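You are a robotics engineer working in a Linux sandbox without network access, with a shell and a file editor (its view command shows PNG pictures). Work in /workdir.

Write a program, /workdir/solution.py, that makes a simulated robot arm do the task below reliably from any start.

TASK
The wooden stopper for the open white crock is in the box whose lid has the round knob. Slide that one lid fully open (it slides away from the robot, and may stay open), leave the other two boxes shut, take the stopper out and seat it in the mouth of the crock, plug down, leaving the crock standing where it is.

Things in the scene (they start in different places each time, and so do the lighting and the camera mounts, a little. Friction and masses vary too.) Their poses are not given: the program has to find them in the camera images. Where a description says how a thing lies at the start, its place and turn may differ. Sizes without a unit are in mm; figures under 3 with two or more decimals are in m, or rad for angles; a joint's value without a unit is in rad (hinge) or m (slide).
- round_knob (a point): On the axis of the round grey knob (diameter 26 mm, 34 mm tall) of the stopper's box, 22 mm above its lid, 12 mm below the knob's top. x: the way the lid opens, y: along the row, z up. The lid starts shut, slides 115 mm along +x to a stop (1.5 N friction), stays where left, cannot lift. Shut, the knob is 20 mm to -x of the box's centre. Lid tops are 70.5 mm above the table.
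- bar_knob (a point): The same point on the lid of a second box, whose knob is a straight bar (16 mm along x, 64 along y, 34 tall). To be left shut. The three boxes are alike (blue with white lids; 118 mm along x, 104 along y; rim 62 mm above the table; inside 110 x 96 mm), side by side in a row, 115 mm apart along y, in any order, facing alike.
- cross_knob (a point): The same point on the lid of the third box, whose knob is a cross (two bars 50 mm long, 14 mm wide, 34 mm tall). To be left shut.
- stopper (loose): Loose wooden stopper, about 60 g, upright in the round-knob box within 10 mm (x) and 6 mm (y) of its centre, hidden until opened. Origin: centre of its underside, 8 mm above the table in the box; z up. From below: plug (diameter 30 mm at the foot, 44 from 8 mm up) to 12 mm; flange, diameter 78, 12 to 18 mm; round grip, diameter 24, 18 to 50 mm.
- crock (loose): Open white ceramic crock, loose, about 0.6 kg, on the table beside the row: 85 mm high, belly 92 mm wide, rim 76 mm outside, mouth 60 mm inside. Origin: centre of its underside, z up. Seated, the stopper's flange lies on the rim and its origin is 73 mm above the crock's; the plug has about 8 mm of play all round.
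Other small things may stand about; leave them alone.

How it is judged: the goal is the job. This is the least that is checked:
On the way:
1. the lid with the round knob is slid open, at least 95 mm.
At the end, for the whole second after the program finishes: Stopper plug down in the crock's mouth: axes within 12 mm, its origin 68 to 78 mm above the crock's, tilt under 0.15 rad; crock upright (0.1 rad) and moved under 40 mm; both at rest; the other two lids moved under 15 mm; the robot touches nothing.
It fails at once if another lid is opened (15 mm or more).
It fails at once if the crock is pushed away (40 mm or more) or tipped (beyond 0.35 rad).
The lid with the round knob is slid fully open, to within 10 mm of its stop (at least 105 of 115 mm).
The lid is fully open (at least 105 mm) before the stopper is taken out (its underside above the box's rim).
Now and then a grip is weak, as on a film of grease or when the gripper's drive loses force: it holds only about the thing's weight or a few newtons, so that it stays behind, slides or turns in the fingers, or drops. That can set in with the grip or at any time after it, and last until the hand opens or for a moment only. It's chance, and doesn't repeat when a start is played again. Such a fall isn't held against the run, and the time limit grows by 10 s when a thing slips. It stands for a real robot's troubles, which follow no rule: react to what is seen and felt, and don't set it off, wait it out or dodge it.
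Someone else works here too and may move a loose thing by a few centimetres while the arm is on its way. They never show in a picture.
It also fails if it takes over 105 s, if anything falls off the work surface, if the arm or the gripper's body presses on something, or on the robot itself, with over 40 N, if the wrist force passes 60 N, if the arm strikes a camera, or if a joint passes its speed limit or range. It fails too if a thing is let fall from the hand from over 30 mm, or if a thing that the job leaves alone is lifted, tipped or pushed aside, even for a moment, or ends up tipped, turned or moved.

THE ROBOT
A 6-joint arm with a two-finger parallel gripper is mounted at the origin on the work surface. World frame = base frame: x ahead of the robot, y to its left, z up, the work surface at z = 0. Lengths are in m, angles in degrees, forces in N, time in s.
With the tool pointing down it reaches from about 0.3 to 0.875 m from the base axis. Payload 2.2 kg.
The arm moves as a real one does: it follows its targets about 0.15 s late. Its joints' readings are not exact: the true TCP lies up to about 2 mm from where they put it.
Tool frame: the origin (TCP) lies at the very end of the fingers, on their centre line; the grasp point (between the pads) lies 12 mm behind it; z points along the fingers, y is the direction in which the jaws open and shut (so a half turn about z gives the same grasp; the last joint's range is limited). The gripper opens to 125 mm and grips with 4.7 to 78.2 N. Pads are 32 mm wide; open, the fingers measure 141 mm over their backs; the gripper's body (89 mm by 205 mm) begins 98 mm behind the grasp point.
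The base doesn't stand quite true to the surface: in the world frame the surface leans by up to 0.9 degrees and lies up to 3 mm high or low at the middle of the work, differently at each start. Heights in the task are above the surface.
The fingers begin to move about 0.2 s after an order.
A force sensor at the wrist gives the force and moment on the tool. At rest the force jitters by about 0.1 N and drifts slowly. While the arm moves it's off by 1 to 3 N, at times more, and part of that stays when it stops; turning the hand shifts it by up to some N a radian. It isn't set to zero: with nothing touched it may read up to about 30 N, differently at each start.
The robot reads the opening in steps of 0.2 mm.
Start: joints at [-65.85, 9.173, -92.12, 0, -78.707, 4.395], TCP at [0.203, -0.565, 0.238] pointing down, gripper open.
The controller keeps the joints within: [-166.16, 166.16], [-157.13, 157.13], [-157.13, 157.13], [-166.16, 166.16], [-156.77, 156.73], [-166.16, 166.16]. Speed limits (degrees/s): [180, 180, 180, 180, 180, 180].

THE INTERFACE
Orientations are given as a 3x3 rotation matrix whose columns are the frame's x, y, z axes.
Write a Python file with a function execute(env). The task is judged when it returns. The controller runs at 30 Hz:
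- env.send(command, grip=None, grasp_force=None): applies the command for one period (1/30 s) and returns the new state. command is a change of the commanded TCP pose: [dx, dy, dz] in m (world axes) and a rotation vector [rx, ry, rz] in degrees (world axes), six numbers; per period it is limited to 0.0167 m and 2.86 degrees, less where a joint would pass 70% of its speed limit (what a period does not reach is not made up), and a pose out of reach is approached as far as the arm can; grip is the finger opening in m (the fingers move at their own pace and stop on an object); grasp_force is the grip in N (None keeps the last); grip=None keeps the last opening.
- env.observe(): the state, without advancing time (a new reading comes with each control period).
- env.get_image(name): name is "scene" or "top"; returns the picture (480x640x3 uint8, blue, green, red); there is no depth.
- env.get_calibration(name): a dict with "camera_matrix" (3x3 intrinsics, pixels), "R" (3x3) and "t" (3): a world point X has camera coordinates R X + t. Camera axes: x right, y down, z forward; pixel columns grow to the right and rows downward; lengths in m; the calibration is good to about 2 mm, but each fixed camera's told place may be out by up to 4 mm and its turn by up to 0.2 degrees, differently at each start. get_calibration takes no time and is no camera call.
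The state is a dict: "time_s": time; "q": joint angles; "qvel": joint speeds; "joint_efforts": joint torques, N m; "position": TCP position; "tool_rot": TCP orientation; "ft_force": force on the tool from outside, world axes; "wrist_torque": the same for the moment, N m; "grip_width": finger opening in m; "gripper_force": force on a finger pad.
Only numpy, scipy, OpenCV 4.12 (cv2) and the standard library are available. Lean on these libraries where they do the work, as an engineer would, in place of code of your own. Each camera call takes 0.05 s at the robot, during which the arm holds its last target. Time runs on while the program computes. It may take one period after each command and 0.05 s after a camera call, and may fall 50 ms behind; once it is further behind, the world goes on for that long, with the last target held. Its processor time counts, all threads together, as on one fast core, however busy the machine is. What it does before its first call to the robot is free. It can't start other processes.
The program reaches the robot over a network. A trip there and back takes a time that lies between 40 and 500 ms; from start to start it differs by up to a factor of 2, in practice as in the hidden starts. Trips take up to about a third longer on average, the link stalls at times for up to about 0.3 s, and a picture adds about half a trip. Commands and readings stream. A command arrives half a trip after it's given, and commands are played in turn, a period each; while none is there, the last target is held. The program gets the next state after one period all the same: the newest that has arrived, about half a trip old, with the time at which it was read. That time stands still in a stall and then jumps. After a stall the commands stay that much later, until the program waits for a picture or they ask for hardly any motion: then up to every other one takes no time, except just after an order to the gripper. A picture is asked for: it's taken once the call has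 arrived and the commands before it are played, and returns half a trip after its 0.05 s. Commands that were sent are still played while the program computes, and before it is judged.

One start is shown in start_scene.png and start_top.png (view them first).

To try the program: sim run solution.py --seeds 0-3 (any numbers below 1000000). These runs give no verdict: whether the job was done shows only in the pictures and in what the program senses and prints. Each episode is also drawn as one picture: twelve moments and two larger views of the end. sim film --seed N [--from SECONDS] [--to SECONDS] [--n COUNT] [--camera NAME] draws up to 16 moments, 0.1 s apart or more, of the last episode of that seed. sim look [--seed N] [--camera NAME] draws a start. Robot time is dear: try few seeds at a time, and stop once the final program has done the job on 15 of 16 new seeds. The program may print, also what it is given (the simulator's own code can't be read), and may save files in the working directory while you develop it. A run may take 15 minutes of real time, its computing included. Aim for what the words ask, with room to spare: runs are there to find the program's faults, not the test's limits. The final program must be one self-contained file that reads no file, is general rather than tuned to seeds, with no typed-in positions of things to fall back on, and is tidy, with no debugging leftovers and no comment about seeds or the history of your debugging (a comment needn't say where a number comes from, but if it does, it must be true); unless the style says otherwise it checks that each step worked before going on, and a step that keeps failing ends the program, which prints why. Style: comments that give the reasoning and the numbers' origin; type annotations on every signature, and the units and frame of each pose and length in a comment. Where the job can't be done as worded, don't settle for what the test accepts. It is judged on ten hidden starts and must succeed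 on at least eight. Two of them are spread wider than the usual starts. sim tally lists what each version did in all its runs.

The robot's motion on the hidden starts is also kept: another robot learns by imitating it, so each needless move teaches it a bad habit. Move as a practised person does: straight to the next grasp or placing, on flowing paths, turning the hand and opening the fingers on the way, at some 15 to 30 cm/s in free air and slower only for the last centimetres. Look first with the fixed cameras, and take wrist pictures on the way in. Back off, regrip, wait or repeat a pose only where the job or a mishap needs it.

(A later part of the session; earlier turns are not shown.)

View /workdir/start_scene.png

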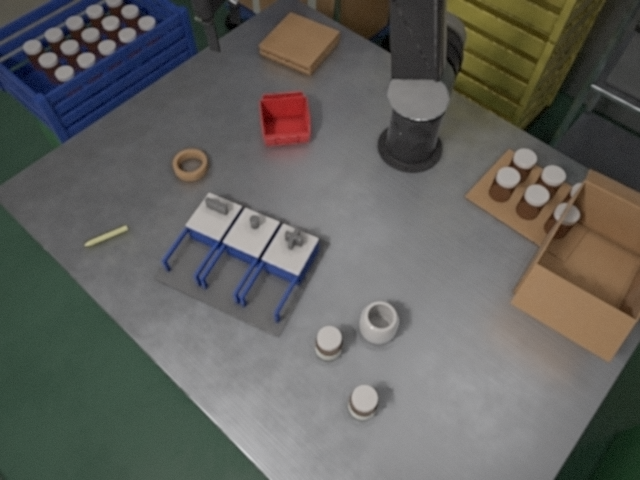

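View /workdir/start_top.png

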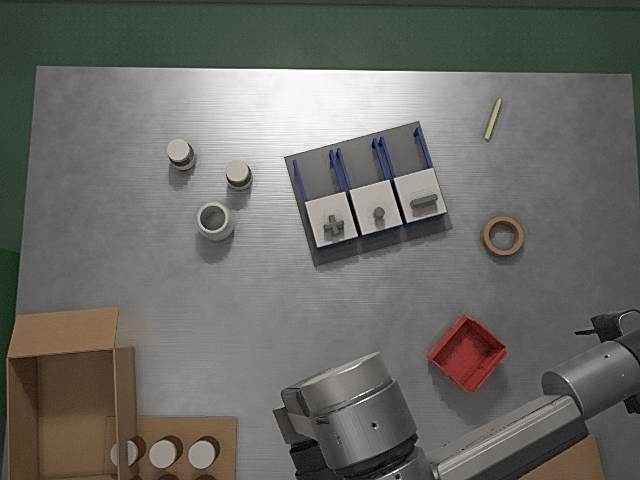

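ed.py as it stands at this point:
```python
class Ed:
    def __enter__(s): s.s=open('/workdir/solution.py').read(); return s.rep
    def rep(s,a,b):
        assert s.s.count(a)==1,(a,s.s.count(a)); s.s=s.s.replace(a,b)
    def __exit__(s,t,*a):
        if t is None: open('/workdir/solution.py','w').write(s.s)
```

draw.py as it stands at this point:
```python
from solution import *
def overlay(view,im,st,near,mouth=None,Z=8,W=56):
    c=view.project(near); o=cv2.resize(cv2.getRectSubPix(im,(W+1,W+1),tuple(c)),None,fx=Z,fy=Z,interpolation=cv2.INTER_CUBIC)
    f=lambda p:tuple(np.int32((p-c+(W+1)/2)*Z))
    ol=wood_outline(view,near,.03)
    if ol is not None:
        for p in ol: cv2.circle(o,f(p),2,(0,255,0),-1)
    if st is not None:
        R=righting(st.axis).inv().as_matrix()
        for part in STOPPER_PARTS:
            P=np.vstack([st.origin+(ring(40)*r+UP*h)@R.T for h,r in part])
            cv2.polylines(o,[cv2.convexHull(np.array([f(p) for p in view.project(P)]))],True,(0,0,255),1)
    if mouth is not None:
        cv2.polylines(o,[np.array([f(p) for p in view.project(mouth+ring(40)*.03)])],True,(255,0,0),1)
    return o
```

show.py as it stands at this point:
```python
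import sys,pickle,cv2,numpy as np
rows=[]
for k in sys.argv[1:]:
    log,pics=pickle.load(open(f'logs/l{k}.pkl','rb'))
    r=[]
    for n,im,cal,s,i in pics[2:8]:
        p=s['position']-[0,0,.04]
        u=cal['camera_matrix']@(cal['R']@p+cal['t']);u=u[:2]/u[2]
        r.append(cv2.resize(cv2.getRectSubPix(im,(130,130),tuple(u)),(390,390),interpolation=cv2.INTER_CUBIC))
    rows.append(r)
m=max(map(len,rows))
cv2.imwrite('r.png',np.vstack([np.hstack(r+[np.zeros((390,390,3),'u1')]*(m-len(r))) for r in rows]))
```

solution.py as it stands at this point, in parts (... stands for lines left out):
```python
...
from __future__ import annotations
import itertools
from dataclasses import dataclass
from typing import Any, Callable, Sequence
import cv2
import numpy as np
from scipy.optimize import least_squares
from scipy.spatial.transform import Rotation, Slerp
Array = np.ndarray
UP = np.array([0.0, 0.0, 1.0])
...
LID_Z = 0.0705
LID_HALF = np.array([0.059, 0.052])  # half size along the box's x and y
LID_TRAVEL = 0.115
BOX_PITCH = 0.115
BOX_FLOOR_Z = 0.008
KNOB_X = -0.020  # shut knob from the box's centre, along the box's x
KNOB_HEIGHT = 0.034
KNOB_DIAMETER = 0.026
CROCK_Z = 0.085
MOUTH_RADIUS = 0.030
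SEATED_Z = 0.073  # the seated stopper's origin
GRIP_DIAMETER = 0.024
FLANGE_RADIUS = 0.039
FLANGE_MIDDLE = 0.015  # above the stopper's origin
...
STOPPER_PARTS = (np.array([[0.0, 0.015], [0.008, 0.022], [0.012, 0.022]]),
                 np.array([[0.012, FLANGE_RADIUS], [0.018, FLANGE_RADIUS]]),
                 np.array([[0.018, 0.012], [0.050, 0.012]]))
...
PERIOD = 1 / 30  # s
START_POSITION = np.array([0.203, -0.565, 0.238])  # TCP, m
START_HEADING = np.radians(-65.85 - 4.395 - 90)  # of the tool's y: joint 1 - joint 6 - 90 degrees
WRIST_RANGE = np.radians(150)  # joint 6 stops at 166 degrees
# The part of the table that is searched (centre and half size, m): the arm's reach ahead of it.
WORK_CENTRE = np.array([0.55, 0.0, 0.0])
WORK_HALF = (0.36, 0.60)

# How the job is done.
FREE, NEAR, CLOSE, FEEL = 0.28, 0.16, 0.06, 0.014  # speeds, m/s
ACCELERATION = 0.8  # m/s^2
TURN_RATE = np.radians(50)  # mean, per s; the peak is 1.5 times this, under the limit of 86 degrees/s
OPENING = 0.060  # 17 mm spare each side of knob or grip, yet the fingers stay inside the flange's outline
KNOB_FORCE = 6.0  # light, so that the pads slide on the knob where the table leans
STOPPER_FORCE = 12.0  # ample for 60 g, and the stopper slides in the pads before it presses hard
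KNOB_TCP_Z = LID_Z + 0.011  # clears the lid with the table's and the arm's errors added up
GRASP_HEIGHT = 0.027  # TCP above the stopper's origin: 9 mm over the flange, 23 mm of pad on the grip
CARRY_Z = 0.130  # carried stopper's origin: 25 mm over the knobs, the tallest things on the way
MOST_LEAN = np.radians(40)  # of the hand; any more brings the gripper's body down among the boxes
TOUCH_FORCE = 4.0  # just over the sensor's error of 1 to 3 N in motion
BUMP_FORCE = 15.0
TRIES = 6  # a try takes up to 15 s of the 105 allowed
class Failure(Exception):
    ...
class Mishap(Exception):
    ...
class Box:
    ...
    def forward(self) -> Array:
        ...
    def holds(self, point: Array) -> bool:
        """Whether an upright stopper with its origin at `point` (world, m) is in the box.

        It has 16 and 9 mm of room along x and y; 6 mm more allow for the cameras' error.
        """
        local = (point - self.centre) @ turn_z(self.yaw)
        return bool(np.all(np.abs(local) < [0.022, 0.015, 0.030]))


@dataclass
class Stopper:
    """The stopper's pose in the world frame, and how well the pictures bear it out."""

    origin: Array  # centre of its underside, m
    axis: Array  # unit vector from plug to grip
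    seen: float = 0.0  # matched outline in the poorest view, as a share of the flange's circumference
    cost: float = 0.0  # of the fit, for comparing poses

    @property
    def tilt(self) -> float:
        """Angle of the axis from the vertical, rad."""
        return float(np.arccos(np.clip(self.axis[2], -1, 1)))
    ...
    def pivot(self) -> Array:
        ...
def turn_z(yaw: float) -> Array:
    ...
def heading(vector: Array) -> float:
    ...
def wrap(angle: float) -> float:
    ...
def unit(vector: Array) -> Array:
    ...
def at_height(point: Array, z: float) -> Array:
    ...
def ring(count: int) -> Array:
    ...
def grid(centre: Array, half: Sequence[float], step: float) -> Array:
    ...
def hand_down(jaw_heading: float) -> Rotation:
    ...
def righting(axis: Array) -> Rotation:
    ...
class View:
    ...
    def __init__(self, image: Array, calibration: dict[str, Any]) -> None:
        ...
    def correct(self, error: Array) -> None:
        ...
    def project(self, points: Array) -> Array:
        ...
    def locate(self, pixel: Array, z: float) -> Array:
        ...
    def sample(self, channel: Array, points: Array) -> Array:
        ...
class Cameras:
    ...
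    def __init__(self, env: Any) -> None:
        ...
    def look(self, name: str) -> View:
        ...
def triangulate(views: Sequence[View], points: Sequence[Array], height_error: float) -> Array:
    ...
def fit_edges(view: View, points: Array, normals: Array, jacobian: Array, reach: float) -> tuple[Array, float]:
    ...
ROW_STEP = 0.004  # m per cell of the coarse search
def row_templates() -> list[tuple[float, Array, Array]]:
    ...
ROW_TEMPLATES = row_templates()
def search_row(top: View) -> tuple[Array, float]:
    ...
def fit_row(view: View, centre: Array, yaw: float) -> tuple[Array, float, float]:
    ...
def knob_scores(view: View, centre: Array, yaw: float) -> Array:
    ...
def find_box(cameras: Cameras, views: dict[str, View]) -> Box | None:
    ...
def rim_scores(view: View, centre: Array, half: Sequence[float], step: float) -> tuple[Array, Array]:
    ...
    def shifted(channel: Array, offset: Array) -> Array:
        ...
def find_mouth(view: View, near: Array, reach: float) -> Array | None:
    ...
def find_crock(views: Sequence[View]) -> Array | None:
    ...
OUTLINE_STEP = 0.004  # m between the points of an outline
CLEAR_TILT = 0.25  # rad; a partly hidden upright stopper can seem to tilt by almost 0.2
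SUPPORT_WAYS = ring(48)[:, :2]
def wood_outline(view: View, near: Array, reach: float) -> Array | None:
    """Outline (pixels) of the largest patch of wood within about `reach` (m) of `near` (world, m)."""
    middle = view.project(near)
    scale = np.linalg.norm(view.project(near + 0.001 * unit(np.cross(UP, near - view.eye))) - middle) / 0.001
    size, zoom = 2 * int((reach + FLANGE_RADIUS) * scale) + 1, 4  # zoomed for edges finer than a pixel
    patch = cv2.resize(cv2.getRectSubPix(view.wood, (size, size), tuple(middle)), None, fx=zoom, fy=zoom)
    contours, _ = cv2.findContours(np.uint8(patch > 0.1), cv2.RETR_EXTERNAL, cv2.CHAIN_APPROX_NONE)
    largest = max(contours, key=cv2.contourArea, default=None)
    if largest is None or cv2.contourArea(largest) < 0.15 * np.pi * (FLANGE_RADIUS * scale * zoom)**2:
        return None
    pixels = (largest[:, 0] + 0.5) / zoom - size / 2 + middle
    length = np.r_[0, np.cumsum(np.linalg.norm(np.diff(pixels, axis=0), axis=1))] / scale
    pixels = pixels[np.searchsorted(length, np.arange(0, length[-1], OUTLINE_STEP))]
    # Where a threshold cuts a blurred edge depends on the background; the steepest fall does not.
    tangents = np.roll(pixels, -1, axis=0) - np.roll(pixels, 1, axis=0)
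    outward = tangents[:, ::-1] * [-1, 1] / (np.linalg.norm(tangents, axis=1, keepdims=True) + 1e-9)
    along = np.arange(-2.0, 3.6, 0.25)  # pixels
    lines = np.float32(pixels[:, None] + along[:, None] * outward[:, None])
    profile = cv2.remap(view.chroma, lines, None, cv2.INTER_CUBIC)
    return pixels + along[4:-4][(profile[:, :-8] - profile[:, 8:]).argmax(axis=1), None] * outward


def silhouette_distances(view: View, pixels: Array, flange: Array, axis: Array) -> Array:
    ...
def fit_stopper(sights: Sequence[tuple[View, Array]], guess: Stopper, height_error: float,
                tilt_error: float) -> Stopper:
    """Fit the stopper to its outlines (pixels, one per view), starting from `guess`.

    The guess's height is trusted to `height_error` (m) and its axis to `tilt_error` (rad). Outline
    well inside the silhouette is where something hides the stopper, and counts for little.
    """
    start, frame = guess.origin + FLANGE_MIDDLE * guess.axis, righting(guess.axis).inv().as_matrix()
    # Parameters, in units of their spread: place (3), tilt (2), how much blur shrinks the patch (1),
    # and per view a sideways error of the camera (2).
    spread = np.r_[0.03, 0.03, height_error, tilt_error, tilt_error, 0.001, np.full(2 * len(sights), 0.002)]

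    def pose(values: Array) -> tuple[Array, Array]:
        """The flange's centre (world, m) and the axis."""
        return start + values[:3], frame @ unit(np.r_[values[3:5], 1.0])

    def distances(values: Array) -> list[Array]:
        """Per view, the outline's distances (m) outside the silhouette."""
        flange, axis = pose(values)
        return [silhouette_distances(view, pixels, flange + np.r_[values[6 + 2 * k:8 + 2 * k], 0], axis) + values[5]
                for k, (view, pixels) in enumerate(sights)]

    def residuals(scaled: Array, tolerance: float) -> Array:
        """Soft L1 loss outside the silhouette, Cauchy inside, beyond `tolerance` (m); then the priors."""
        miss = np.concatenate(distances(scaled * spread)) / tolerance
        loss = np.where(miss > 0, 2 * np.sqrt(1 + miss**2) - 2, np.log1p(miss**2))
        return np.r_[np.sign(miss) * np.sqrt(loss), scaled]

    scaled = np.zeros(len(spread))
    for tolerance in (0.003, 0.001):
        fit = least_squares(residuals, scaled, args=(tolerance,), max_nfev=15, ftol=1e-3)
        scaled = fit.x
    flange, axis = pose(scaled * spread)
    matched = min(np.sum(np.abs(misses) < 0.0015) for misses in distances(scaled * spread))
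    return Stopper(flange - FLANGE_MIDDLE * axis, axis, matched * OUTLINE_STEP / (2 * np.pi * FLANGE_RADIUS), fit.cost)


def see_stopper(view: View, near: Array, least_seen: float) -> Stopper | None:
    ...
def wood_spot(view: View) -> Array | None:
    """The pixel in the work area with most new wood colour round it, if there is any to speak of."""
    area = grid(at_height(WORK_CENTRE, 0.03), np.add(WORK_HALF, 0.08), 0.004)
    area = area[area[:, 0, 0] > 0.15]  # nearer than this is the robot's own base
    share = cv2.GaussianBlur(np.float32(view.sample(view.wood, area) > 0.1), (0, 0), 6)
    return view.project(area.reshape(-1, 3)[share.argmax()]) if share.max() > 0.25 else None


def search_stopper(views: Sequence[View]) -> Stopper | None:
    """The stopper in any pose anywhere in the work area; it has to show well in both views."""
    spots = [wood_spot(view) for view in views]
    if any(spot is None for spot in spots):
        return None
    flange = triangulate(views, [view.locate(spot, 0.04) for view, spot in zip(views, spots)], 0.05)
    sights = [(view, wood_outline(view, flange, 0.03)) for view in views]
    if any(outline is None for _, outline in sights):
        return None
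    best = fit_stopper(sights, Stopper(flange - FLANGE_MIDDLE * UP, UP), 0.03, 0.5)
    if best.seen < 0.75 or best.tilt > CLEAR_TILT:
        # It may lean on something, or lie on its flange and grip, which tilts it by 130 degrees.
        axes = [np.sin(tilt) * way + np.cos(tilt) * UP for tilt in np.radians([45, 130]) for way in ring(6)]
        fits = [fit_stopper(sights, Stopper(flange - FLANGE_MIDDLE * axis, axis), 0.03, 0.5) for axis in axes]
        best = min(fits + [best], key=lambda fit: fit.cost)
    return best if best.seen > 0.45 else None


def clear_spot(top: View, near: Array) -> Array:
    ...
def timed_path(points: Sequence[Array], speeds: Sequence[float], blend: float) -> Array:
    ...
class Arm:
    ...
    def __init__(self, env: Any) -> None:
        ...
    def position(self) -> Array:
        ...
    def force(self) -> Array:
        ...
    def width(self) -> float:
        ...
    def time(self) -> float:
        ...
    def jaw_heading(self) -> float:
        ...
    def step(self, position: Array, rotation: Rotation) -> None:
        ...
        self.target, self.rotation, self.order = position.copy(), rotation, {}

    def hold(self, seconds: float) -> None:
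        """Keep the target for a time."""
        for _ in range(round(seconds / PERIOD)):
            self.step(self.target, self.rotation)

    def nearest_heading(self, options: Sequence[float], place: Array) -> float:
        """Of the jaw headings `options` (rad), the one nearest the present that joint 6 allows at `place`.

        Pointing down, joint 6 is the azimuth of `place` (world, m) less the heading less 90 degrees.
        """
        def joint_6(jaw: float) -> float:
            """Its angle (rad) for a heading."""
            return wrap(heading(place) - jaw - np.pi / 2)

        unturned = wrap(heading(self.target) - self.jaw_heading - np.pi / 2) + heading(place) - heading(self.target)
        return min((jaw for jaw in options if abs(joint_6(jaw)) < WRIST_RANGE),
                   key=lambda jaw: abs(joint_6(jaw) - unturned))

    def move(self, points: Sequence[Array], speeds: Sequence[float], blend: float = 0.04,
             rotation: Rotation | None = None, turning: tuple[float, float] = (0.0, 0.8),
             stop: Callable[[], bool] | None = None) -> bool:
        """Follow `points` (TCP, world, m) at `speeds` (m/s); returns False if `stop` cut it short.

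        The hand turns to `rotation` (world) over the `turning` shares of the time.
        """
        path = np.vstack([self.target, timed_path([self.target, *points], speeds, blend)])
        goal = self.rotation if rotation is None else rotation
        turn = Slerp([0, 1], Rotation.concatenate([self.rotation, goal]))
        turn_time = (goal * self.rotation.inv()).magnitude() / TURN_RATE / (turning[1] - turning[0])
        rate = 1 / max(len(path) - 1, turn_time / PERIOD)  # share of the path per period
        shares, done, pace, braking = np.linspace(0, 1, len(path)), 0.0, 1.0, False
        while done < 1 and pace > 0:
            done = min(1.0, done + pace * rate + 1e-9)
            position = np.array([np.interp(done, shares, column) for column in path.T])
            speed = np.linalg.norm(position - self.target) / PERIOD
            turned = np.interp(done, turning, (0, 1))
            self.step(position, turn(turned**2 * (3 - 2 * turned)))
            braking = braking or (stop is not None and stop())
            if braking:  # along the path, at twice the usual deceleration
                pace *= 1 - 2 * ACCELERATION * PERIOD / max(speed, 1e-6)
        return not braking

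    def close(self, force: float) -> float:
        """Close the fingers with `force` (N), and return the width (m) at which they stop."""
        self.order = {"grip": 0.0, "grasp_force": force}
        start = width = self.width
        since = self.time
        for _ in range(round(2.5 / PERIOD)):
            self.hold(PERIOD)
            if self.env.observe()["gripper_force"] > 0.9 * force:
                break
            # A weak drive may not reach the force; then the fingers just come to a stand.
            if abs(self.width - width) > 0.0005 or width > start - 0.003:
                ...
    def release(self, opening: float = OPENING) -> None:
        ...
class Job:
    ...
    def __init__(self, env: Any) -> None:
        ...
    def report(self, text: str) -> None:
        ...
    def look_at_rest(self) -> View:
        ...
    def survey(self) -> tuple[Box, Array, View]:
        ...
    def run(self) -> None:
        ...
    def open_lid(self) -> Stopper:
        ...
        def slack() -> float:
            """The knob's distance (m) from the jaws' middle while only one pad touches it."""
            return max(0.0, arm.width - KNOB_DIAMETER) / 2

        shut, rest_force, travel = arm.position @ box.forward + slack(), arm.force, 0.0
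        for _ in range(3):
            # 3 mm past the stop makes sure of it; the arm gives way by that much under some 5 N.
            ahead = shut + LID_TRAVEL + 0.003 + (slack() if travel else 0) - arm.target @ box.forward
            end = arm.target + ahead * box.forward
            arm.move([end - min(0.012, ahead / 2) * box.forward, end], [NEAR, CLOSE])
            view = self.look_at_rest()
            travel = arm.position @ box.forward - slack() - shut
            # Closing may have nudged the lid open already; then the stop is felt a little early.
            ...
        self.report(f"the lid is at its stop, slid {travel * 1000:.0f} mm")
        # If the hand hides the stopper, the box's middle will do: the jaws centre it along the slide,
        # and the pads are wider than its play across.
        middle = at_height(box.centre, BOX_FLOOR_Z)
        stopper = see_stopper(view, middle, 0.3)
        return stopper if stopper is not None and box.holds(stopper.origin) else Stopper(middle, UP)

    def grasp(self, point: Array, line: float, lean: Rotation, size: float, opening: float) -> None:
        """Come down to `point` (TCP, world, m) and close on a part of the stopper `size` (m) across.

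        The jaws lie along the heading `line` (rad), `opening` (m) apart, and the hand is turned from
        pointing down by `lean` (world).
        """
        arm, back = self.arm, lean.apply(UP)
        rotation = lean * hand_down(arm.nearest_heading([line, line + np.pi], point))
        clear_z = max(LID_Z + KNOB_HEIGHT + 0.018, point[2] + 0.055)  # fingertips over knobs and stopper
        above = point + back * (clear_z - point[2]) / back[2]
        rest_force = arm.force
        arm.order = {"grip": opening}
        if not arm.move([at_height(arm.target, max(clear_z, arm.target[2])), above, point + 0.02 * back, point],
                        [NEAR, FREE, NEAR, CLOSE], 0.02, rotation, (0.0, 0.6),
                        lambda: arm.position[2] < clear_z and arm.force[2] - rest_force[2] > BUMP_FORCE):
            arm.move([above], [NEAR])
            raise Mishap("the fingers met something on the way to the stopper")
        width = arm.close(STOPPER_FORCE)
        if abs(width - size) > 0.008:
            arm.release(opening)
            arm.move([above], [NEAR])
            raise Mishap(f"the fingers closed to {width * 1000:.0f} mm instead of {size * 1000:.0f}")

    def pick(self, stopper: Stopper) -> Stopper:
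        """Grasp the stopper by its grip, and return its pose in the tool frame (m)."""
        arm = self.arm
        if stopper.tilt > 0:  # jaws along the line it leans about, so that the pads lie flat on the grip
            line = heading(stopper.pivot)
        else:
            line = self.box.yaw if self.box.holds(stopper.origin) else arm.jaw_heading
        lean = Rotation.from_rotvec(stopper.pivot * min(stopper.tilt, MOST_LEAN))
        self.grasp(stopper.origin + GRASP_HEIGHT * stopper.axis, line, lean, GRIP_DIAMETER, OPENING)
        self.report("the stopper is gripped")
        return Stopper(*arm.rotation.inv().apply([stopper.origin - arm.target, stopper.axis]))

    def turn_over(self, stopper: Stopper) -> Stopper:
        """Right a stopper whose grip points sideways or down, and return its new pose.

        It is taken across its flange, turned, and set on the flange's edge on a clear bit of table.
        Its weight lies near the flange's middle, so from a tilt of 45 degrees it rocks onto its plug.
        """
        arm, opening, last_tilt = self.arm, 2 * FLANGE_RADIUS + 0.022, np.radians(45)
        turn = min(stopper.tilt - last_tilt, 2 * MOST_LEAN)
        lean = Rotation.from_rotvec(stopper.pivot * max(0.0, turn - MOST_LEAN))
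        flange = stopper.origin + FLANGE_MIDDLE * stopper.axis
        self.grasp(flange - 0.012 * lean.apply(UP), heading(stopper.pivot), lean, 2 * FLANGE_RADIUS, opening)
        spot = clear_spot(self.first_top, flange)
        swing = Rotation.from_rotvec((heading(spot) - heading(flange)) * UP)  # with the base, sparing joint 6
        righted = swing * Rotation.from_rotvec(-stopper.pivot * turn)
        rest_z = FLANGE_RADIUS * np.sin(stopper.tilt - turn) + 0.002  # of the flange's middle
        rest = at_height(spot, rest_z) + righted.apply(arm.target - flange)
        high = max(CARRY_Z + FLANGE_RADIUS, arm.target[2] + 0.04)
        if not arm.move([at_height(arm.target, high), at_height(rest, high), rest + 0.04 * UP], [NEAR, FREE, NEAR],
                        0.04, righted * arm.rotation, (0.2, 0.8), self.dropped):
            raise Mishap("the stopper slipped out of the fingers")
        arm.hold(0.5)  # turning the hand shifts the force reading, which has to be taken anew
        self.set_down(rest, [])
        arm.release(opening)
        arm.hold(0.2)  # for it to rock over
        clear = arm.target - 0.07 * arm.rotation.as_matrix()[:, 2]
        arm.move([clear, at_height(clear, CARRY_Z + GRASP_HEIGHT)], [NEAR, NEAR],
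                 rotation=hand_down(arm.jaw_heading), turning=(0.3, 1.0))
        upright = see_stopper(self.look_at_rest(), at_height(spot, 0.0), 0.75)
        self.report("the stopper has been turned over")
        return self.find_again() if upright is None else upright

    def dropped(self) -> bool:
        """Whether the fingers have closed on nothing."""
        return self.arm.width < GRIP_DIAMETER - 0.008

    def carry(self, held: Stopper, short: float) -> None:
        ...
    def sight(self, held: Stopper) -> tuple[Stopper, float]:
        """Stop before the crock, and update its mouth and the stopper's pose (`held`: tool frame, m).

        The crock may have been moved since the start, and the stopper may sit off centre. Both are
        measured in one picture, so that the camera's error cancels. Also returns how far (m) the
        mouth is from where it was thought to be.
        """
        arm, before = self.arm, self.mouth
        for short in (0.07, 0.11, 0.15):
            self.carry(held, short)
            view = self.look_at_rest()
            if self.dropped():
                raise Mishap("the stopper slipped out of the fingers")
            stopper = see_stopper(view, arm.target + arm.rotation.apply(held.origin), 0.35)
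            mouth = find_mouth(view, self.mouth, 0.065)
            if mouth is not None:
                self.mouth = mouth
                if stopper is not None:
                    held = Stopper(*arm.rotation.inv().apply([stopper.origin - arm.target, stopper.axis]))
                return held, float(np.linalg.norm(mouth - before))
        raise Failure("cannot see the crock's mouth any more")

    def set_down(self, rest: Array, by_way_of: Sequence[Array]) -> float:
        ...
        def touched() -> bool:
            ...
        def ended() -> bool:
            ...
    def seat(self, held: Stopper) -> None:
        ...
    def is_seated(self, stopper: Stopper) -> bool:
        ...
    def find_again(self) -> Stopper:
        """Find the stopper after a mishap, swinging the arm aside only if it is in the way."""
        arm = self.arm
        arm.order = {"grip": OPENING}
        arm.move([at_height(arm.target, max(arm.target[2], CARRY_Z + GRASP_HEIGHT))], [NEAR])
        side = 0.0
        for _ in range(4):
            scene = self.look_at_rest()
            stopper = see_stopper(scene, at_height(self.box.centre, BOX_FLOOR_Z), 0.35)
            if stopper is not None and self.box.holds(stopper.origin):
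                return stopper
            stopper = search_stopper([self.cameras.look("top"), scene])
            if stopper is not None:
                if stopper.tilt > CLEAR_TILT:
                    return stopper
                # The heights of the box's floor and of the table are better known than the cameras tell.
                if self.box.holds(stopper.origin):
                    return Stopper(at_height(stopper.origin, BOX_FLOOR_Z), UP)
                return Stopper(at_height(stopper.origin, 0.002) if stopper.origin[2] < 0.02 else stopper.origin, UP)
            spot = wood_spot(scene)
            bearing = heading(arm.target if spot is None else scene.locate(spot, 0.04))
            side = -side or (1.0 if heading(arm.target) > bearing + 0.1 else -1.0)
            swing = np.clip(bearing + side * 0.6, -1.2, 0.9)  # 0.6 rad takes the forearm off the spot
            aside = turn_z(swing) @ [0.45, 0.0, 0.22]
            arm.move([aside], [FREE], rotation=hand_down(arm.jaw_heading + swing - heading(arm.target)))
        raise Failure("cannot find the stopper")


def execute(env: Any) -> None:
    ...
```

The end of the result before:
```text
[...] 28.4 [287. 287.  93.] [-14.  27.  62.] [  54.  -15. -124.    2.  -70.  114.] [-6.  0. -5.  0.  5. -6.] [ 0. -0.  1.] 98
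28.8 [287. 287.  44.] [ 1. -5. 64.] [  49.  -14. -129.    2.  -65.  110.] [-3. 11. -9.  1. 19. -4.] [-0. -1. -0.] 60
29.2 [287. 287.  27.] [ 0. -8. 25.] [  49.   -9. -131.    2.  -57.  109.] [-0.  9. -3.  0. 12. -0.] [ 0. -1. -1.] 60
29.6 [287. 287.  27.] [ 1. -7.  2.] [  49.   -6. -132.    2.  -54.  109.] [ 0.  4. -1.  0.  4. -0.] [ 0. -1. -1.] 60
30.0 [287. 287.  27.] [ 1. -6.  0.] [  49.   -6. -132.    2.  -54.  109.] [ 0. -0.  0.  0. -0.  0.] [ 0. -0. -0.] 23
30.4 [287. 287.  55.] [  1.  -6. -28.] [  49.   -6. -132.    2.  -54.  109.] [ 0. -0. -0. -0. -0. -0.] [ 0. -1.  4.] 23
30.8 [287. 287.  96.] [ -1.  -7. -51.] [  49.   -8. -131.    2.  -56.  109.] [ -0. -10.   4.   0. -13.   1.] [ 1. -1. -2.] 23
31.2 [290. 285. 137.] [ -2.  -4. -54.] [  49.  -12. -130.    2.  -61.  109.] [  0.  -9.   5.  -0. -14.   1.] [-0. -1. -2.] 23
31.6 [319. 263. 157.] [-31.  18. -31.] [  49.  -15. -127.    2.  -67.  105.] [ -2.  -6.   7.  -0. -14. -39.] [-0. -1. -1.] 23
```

```bash
cd /workdir; python3 - <<'E'
from ed import Ed
s=open('solution.py').read()
a=s.index('        The hand turns to `rotation`'); b=s.index('            braking = braking or')
c=s.index('    def turn_over(self'); d=s.index('        arm.hold(0.5)')
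with Ed() as rep:
    rep(s[a:b],'''        The hand turns to `rotation` (world) over the `turning` shares of the time.
        """
        path = np.vstack([self.target, timed_path([self.target, *points], speeds, blend)])
        shares = np.linspace(0, 1, len(path))
        slerp = Slerp([0, 1], Rotation.concatenate([self.rotation, self.rotation if rotation is None else rotation]))

        def orientation(share: float | Array) -> Rotation:
            """The tool's (world) at a share of the time, easing in and out."""
            turned = np.interp(share, turning, (0, 1))
            return slerp(turned**2 * (3 - 2 * turned))

        # What the controller clips is lost, so stretch the time until neither the base nor the hand,
        # seen from the base, turns too fast. The base follows the wrist, roughly 0.25 m behind the TCP.
        turns = orientation(shares)
        wrist = path - turns.apply([0, 0, 0.25])
        base = np.outer(np.diff(np.arctan2(wrist[:, 1], wrist[:, 0])), UP)
        hand = (turns[1:] * turns[:-1].inv()).as_rotvec() - base
        stretch = max(1.0, np.linalg.norm(np.vstack([base, hand]), axis=1).max() / (TURN_RATE * PERIOD))
        done, pace, braking = 0.0, shares[1] / stretch, False  # pace: share of the path per period
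        while done < 1 and pace > 0:
            done = min(1.0, done + pace + 1e-9)
            position = np.array([np.interp(done, shares, column) for column in path.T])
            speed = np.linalg.norm(position - self.target) / PERIOD
            self.step(position, orientation(done))
''')
    rep("TURN_RATE = np.radians(50)  # mean, per s; the peak is 1.5 times this, under the limit of 86 degrees/s",
        "TURN_RATE = np.radians(70)  # per s; the controller clips the hand at 86 degrees/s and a joint at 126")
    rep('''        stretch = max(1.0, np.linalg.norm(np.vstack([base, hand]), axis=1).max() / (TURN_RATE * PERIOD))''',
'''        stretch = max(1.0, np.linalg.norm([base, hand, hand - base], axis=2).max() / (TURN_RATE * PERIOD))''')
    rep("hand = (turns[1:] * turns[:-1].inv()).as_rotvec() - base","hand = (turns[1:] * turns[:-1].inv()).as_rotvec()")
    rep('''until neither the base nor the hand,
        # seen from the base, turns too fast. The base follows the wrist, roughly 0.25 m behind the TCP.''',
'''until the base, the hand and their
        # difference all turn slowly enough. The base follows the wrist, roughly 0.25 m behind the TCP.''')
    rep('''    def nearest_heading(''','''    def resync(self) -> None:
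        """At rest in free air: adopt the pose as read, should commands have been clipped after all."""
        state = self.env.observe()
        if np.abs(state["qvel"]).max() < 2 and np.linalg.norm(self.position - self.target) > 0.006:
            self.target, self.rotation = self.position, Rotation.from_matrix(state["tool_rot"])

    def nearest_heading(''')
    rep('''            view = self.look_at_rest()
            if self.dropped():''','''            view = self.look_at_rest()
            arm.resync()
            if self.dropped():''')
    rep('''            scene = self.look_at_rest()
''','''            scene = self.look_at_rest()
            arm.resync()
''')
    # search with a poor second view
    rep("< 0.15 * np.pi","< 0.05 * np.pi")
    rep("share.max() > 0.25","share.max() > 0.08")
    rep("matched = min(np.sum","matched = max(np.sum")
    rep("in the poorest view","in the best view")
    rep("it has to show well in both views","it has to show in both views, and well in one")
    rep('''    if best.seen < 0.75 or best.tilt > CLEAR_TILT:
''','''    if best.seen < 0.85 or best.tilt > CLEAR_TILT:
''')
    rep("return best if best.seen > 0.45 else None","return best if best.seen > 0.6 else None")
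    rep('''    sights = [(view, wood_outline(view, flange, 0.03)) for view in views]
''','''    sights = [(view, wood_outline(view, flange, 0.02)) for view in views]
''')
    # edge pinch inside the box
    rep(s[c:d],'''    def turn_over(self, stopper: Stopper) -> Stopper:
        """Right a stopper whose grip points sideways or down, and return its new pose.

        It is taken by its flange, turned, and set on the flange's edge on a clear bit of table. Its
        weight lies near the flange's middle, so from well short of 90 degrees it rocks onto its plug.
        """
        arm, tilt = self.arm, stopper.tilt
        flange = stopper.origin + FLANGE_MIDDLE * stopper.axis
        if self.box.surrounds(flange):
            # No room to span the flange: pinch its highest 13 mm, which stands it on edge.
            top = flange + FLANGE_RADIUS * np.cross(stopper.axis, stopper.pivot)
            opening, turn = 0.045, np.radians(30)  # the gripper's long side leans here, so less far
            point = (flange + 2 * top) / 3
            self.grasp(at_height(point, top[2] - 0.013), heading(stopper.axis), Rotation.identity(),
                       opening, (0.004, 0.024))
            flange, tilt = arm.target - (FLANGE_RADIUS - 0.013) * UP, np.pi / 2
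        else:
            opening, turn = 2 * FLANGE_RADIUS + 0.022, min(tilt - np.radians(45), 2 * MOST_LEAN)
            lean = Rotation.from_rotvec(stopper.pivot * max(0.0, turn - MOST_LEAN))
            self.grasp(flange - 0.012 * lean.apply(UP), heading(stopper.pivot), lean, opening, (0.070, 0.086))
        spot = clear_spot(self.first_top, flange)
        swing = Rotation.from_rotvec((heading(spot) - heading(flange)) * UP)  # with the base, sparing joint 6
        righted = swing * Rotation.from_rotvec(-stopper.pivot * turn)
        rest_z = FLANGE_RADIUS * np.sin(tilt - turn) + 0.002  # of the flange's middle
        rest = at_height(spot, rest_z) + righted.apply(arm.target - flange)
        high = CARRY_Z + FLANGE_RADIUS + arm.target[2] - flange[2]
        if not arm.move([at_height(arm.target, high), at_height(rest, high), rest + 0.04 * UP], [NEAR, FREE, NEAR],
                        0.04, righted * arm.rotation, (0.2, 0.8), self.dropped):
            raise Mishap("the stopper slipped out of the fingers")
''')
    rep('''    def grasp(self, point: Array, line: float, lean: Rotation, size: float, opening: float) -> None:
        """Come down to `point` (TCP, world, m) and close on a part of the stopper `size` (m) across.
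''','''    def grasp(self, point: Array, line: float, lean: Rotation, opening: float, widths: tuple[float, float]) -> None:
        """Come down to `point` (TCP, world, m) and close on the stopper, to between `widths` (m).
''')
    rep("if abs(width - size) > 0.008:","if not widths[0] < width < widths[1]:")
    rep('''{width * 1000:.0f} mm instead of {size * 1000:.0f}")''','''{width * 1000:.0f} mm, so they missed the stopper")''')
    rep('''line, lean, GRIP_DIAMETER, OPENING)''','''line, lean, OPENING,
                   (GRIP_DIAMETER - 0.006, GRIP_DIAMETER + 0.008))''')
    rep("return self.arm.width < GRIP_DIAMETER - 0.008","return self.arm.width < 0.003")
    rep('''        return bool(np.all(np.abs(local) < [0.022, 0.015, 0.030]))
''','''        return bool(np.all(np.abs(local) < [0.022, 0.015, 0.030]))

    def surrounds(self, point: Array) -> bool:
        """Whether `point` (world, m) lies between the box's walls, below the lids."""
        local = (point - self.centre) @ turn_z(self.yaw)
        return bool(np.all(np.abs(local) < [*LID_HALF, LID_Z]))
''')
E
cat > t4.py <<'E'
from solution import *
from draw import overlay
import pickle,sys,time
np.set_printoptions(precision=2,suppress=True,linewidth=200); cv2.setNumThreads(1)
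class E:
    def __init__(s,p): s.p=p; s.i=0
    def get_image(s,n): s.i+=1; assert s.p[s.i-1][0]==n; return s.p[s.i-1][1]
    def get_calibration(s,n): return [p for p in s.p if p[0]==n][0][2]
O=[]
for k in (4,5,7,8,10,11,12,13,14,15):
    log,P=pickle.load(open(f'logs/l{k}.pkl','rb')); e=E(P); j=Job(e)
    for i in range(3,len(P)):
        if P[i][0]=='top':
            e.i=i-1; sc=j.cameras.look('scene'); tp=j.cameras.look('top'); t=time.process_time()
            r=search_stopper([tp,sc]); print(k,i,r and (r.origin*1e3,round(np.degrees(r.tilt)),round(r.seen,2),round(r.cost)),round(time.process_time()-t,2))
            if r: O.append(np.vstack([overlay(v,im,r,r.origin+.015*r.axis,Z=4) for v,im in((tp,P[i][1]),(sc,P[i-1][1]))]))
O+= [O[0]*0]*(-len(O)%7)
cv2.imwrite('r.png',np.vstack([np.hstack(O[i:i+7]) for i in range(0,len(O),7)]))
E
python3 t4.py
```

View /workdir/r.png

```text
4 5 (array([486.53,  84.16,   3.95]), 2, np.float64(1.08), 90) 0.18
5 4 (array([497.08, 214.02,  10.09]), 2, np.float64(1.04), 18) 0.1
7 4 (array([604.79, -24.79,  93.68]), 111, np.float64(0.72), 51) 2.34
8 5 (array([554.24, -61.21,  18.37]), 13, np.float64(0.78), 52) 1.91
10 5 (array([454.17,  23.79,   3.64]), 4, np.float64(1.09), 59) 0.16
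11 4 (array([ 466.55, -155.68,   74.78]), 4, np.float64(0.98), 37) 0.11
12 4 (array([595.66,  71.98,  -0.48]), 2, np.float64(1.0), 46) 0.1
13 4 None 0.02
13 6 (array([334.66,  14.34,  45.79]), 130, np.float64(1.01), 25) 2.22
14 4 (array([ 480.12, -189.61,   52.73]), 135, np.float64(0.62), 29) 1.91
14 6 None 0.02
14 8 None 1.96
14 10 None 0.02
15 4 (array([578.53, 127.24,  29.5 ]), 9, np.float64(0.9), 94) 0.12
```

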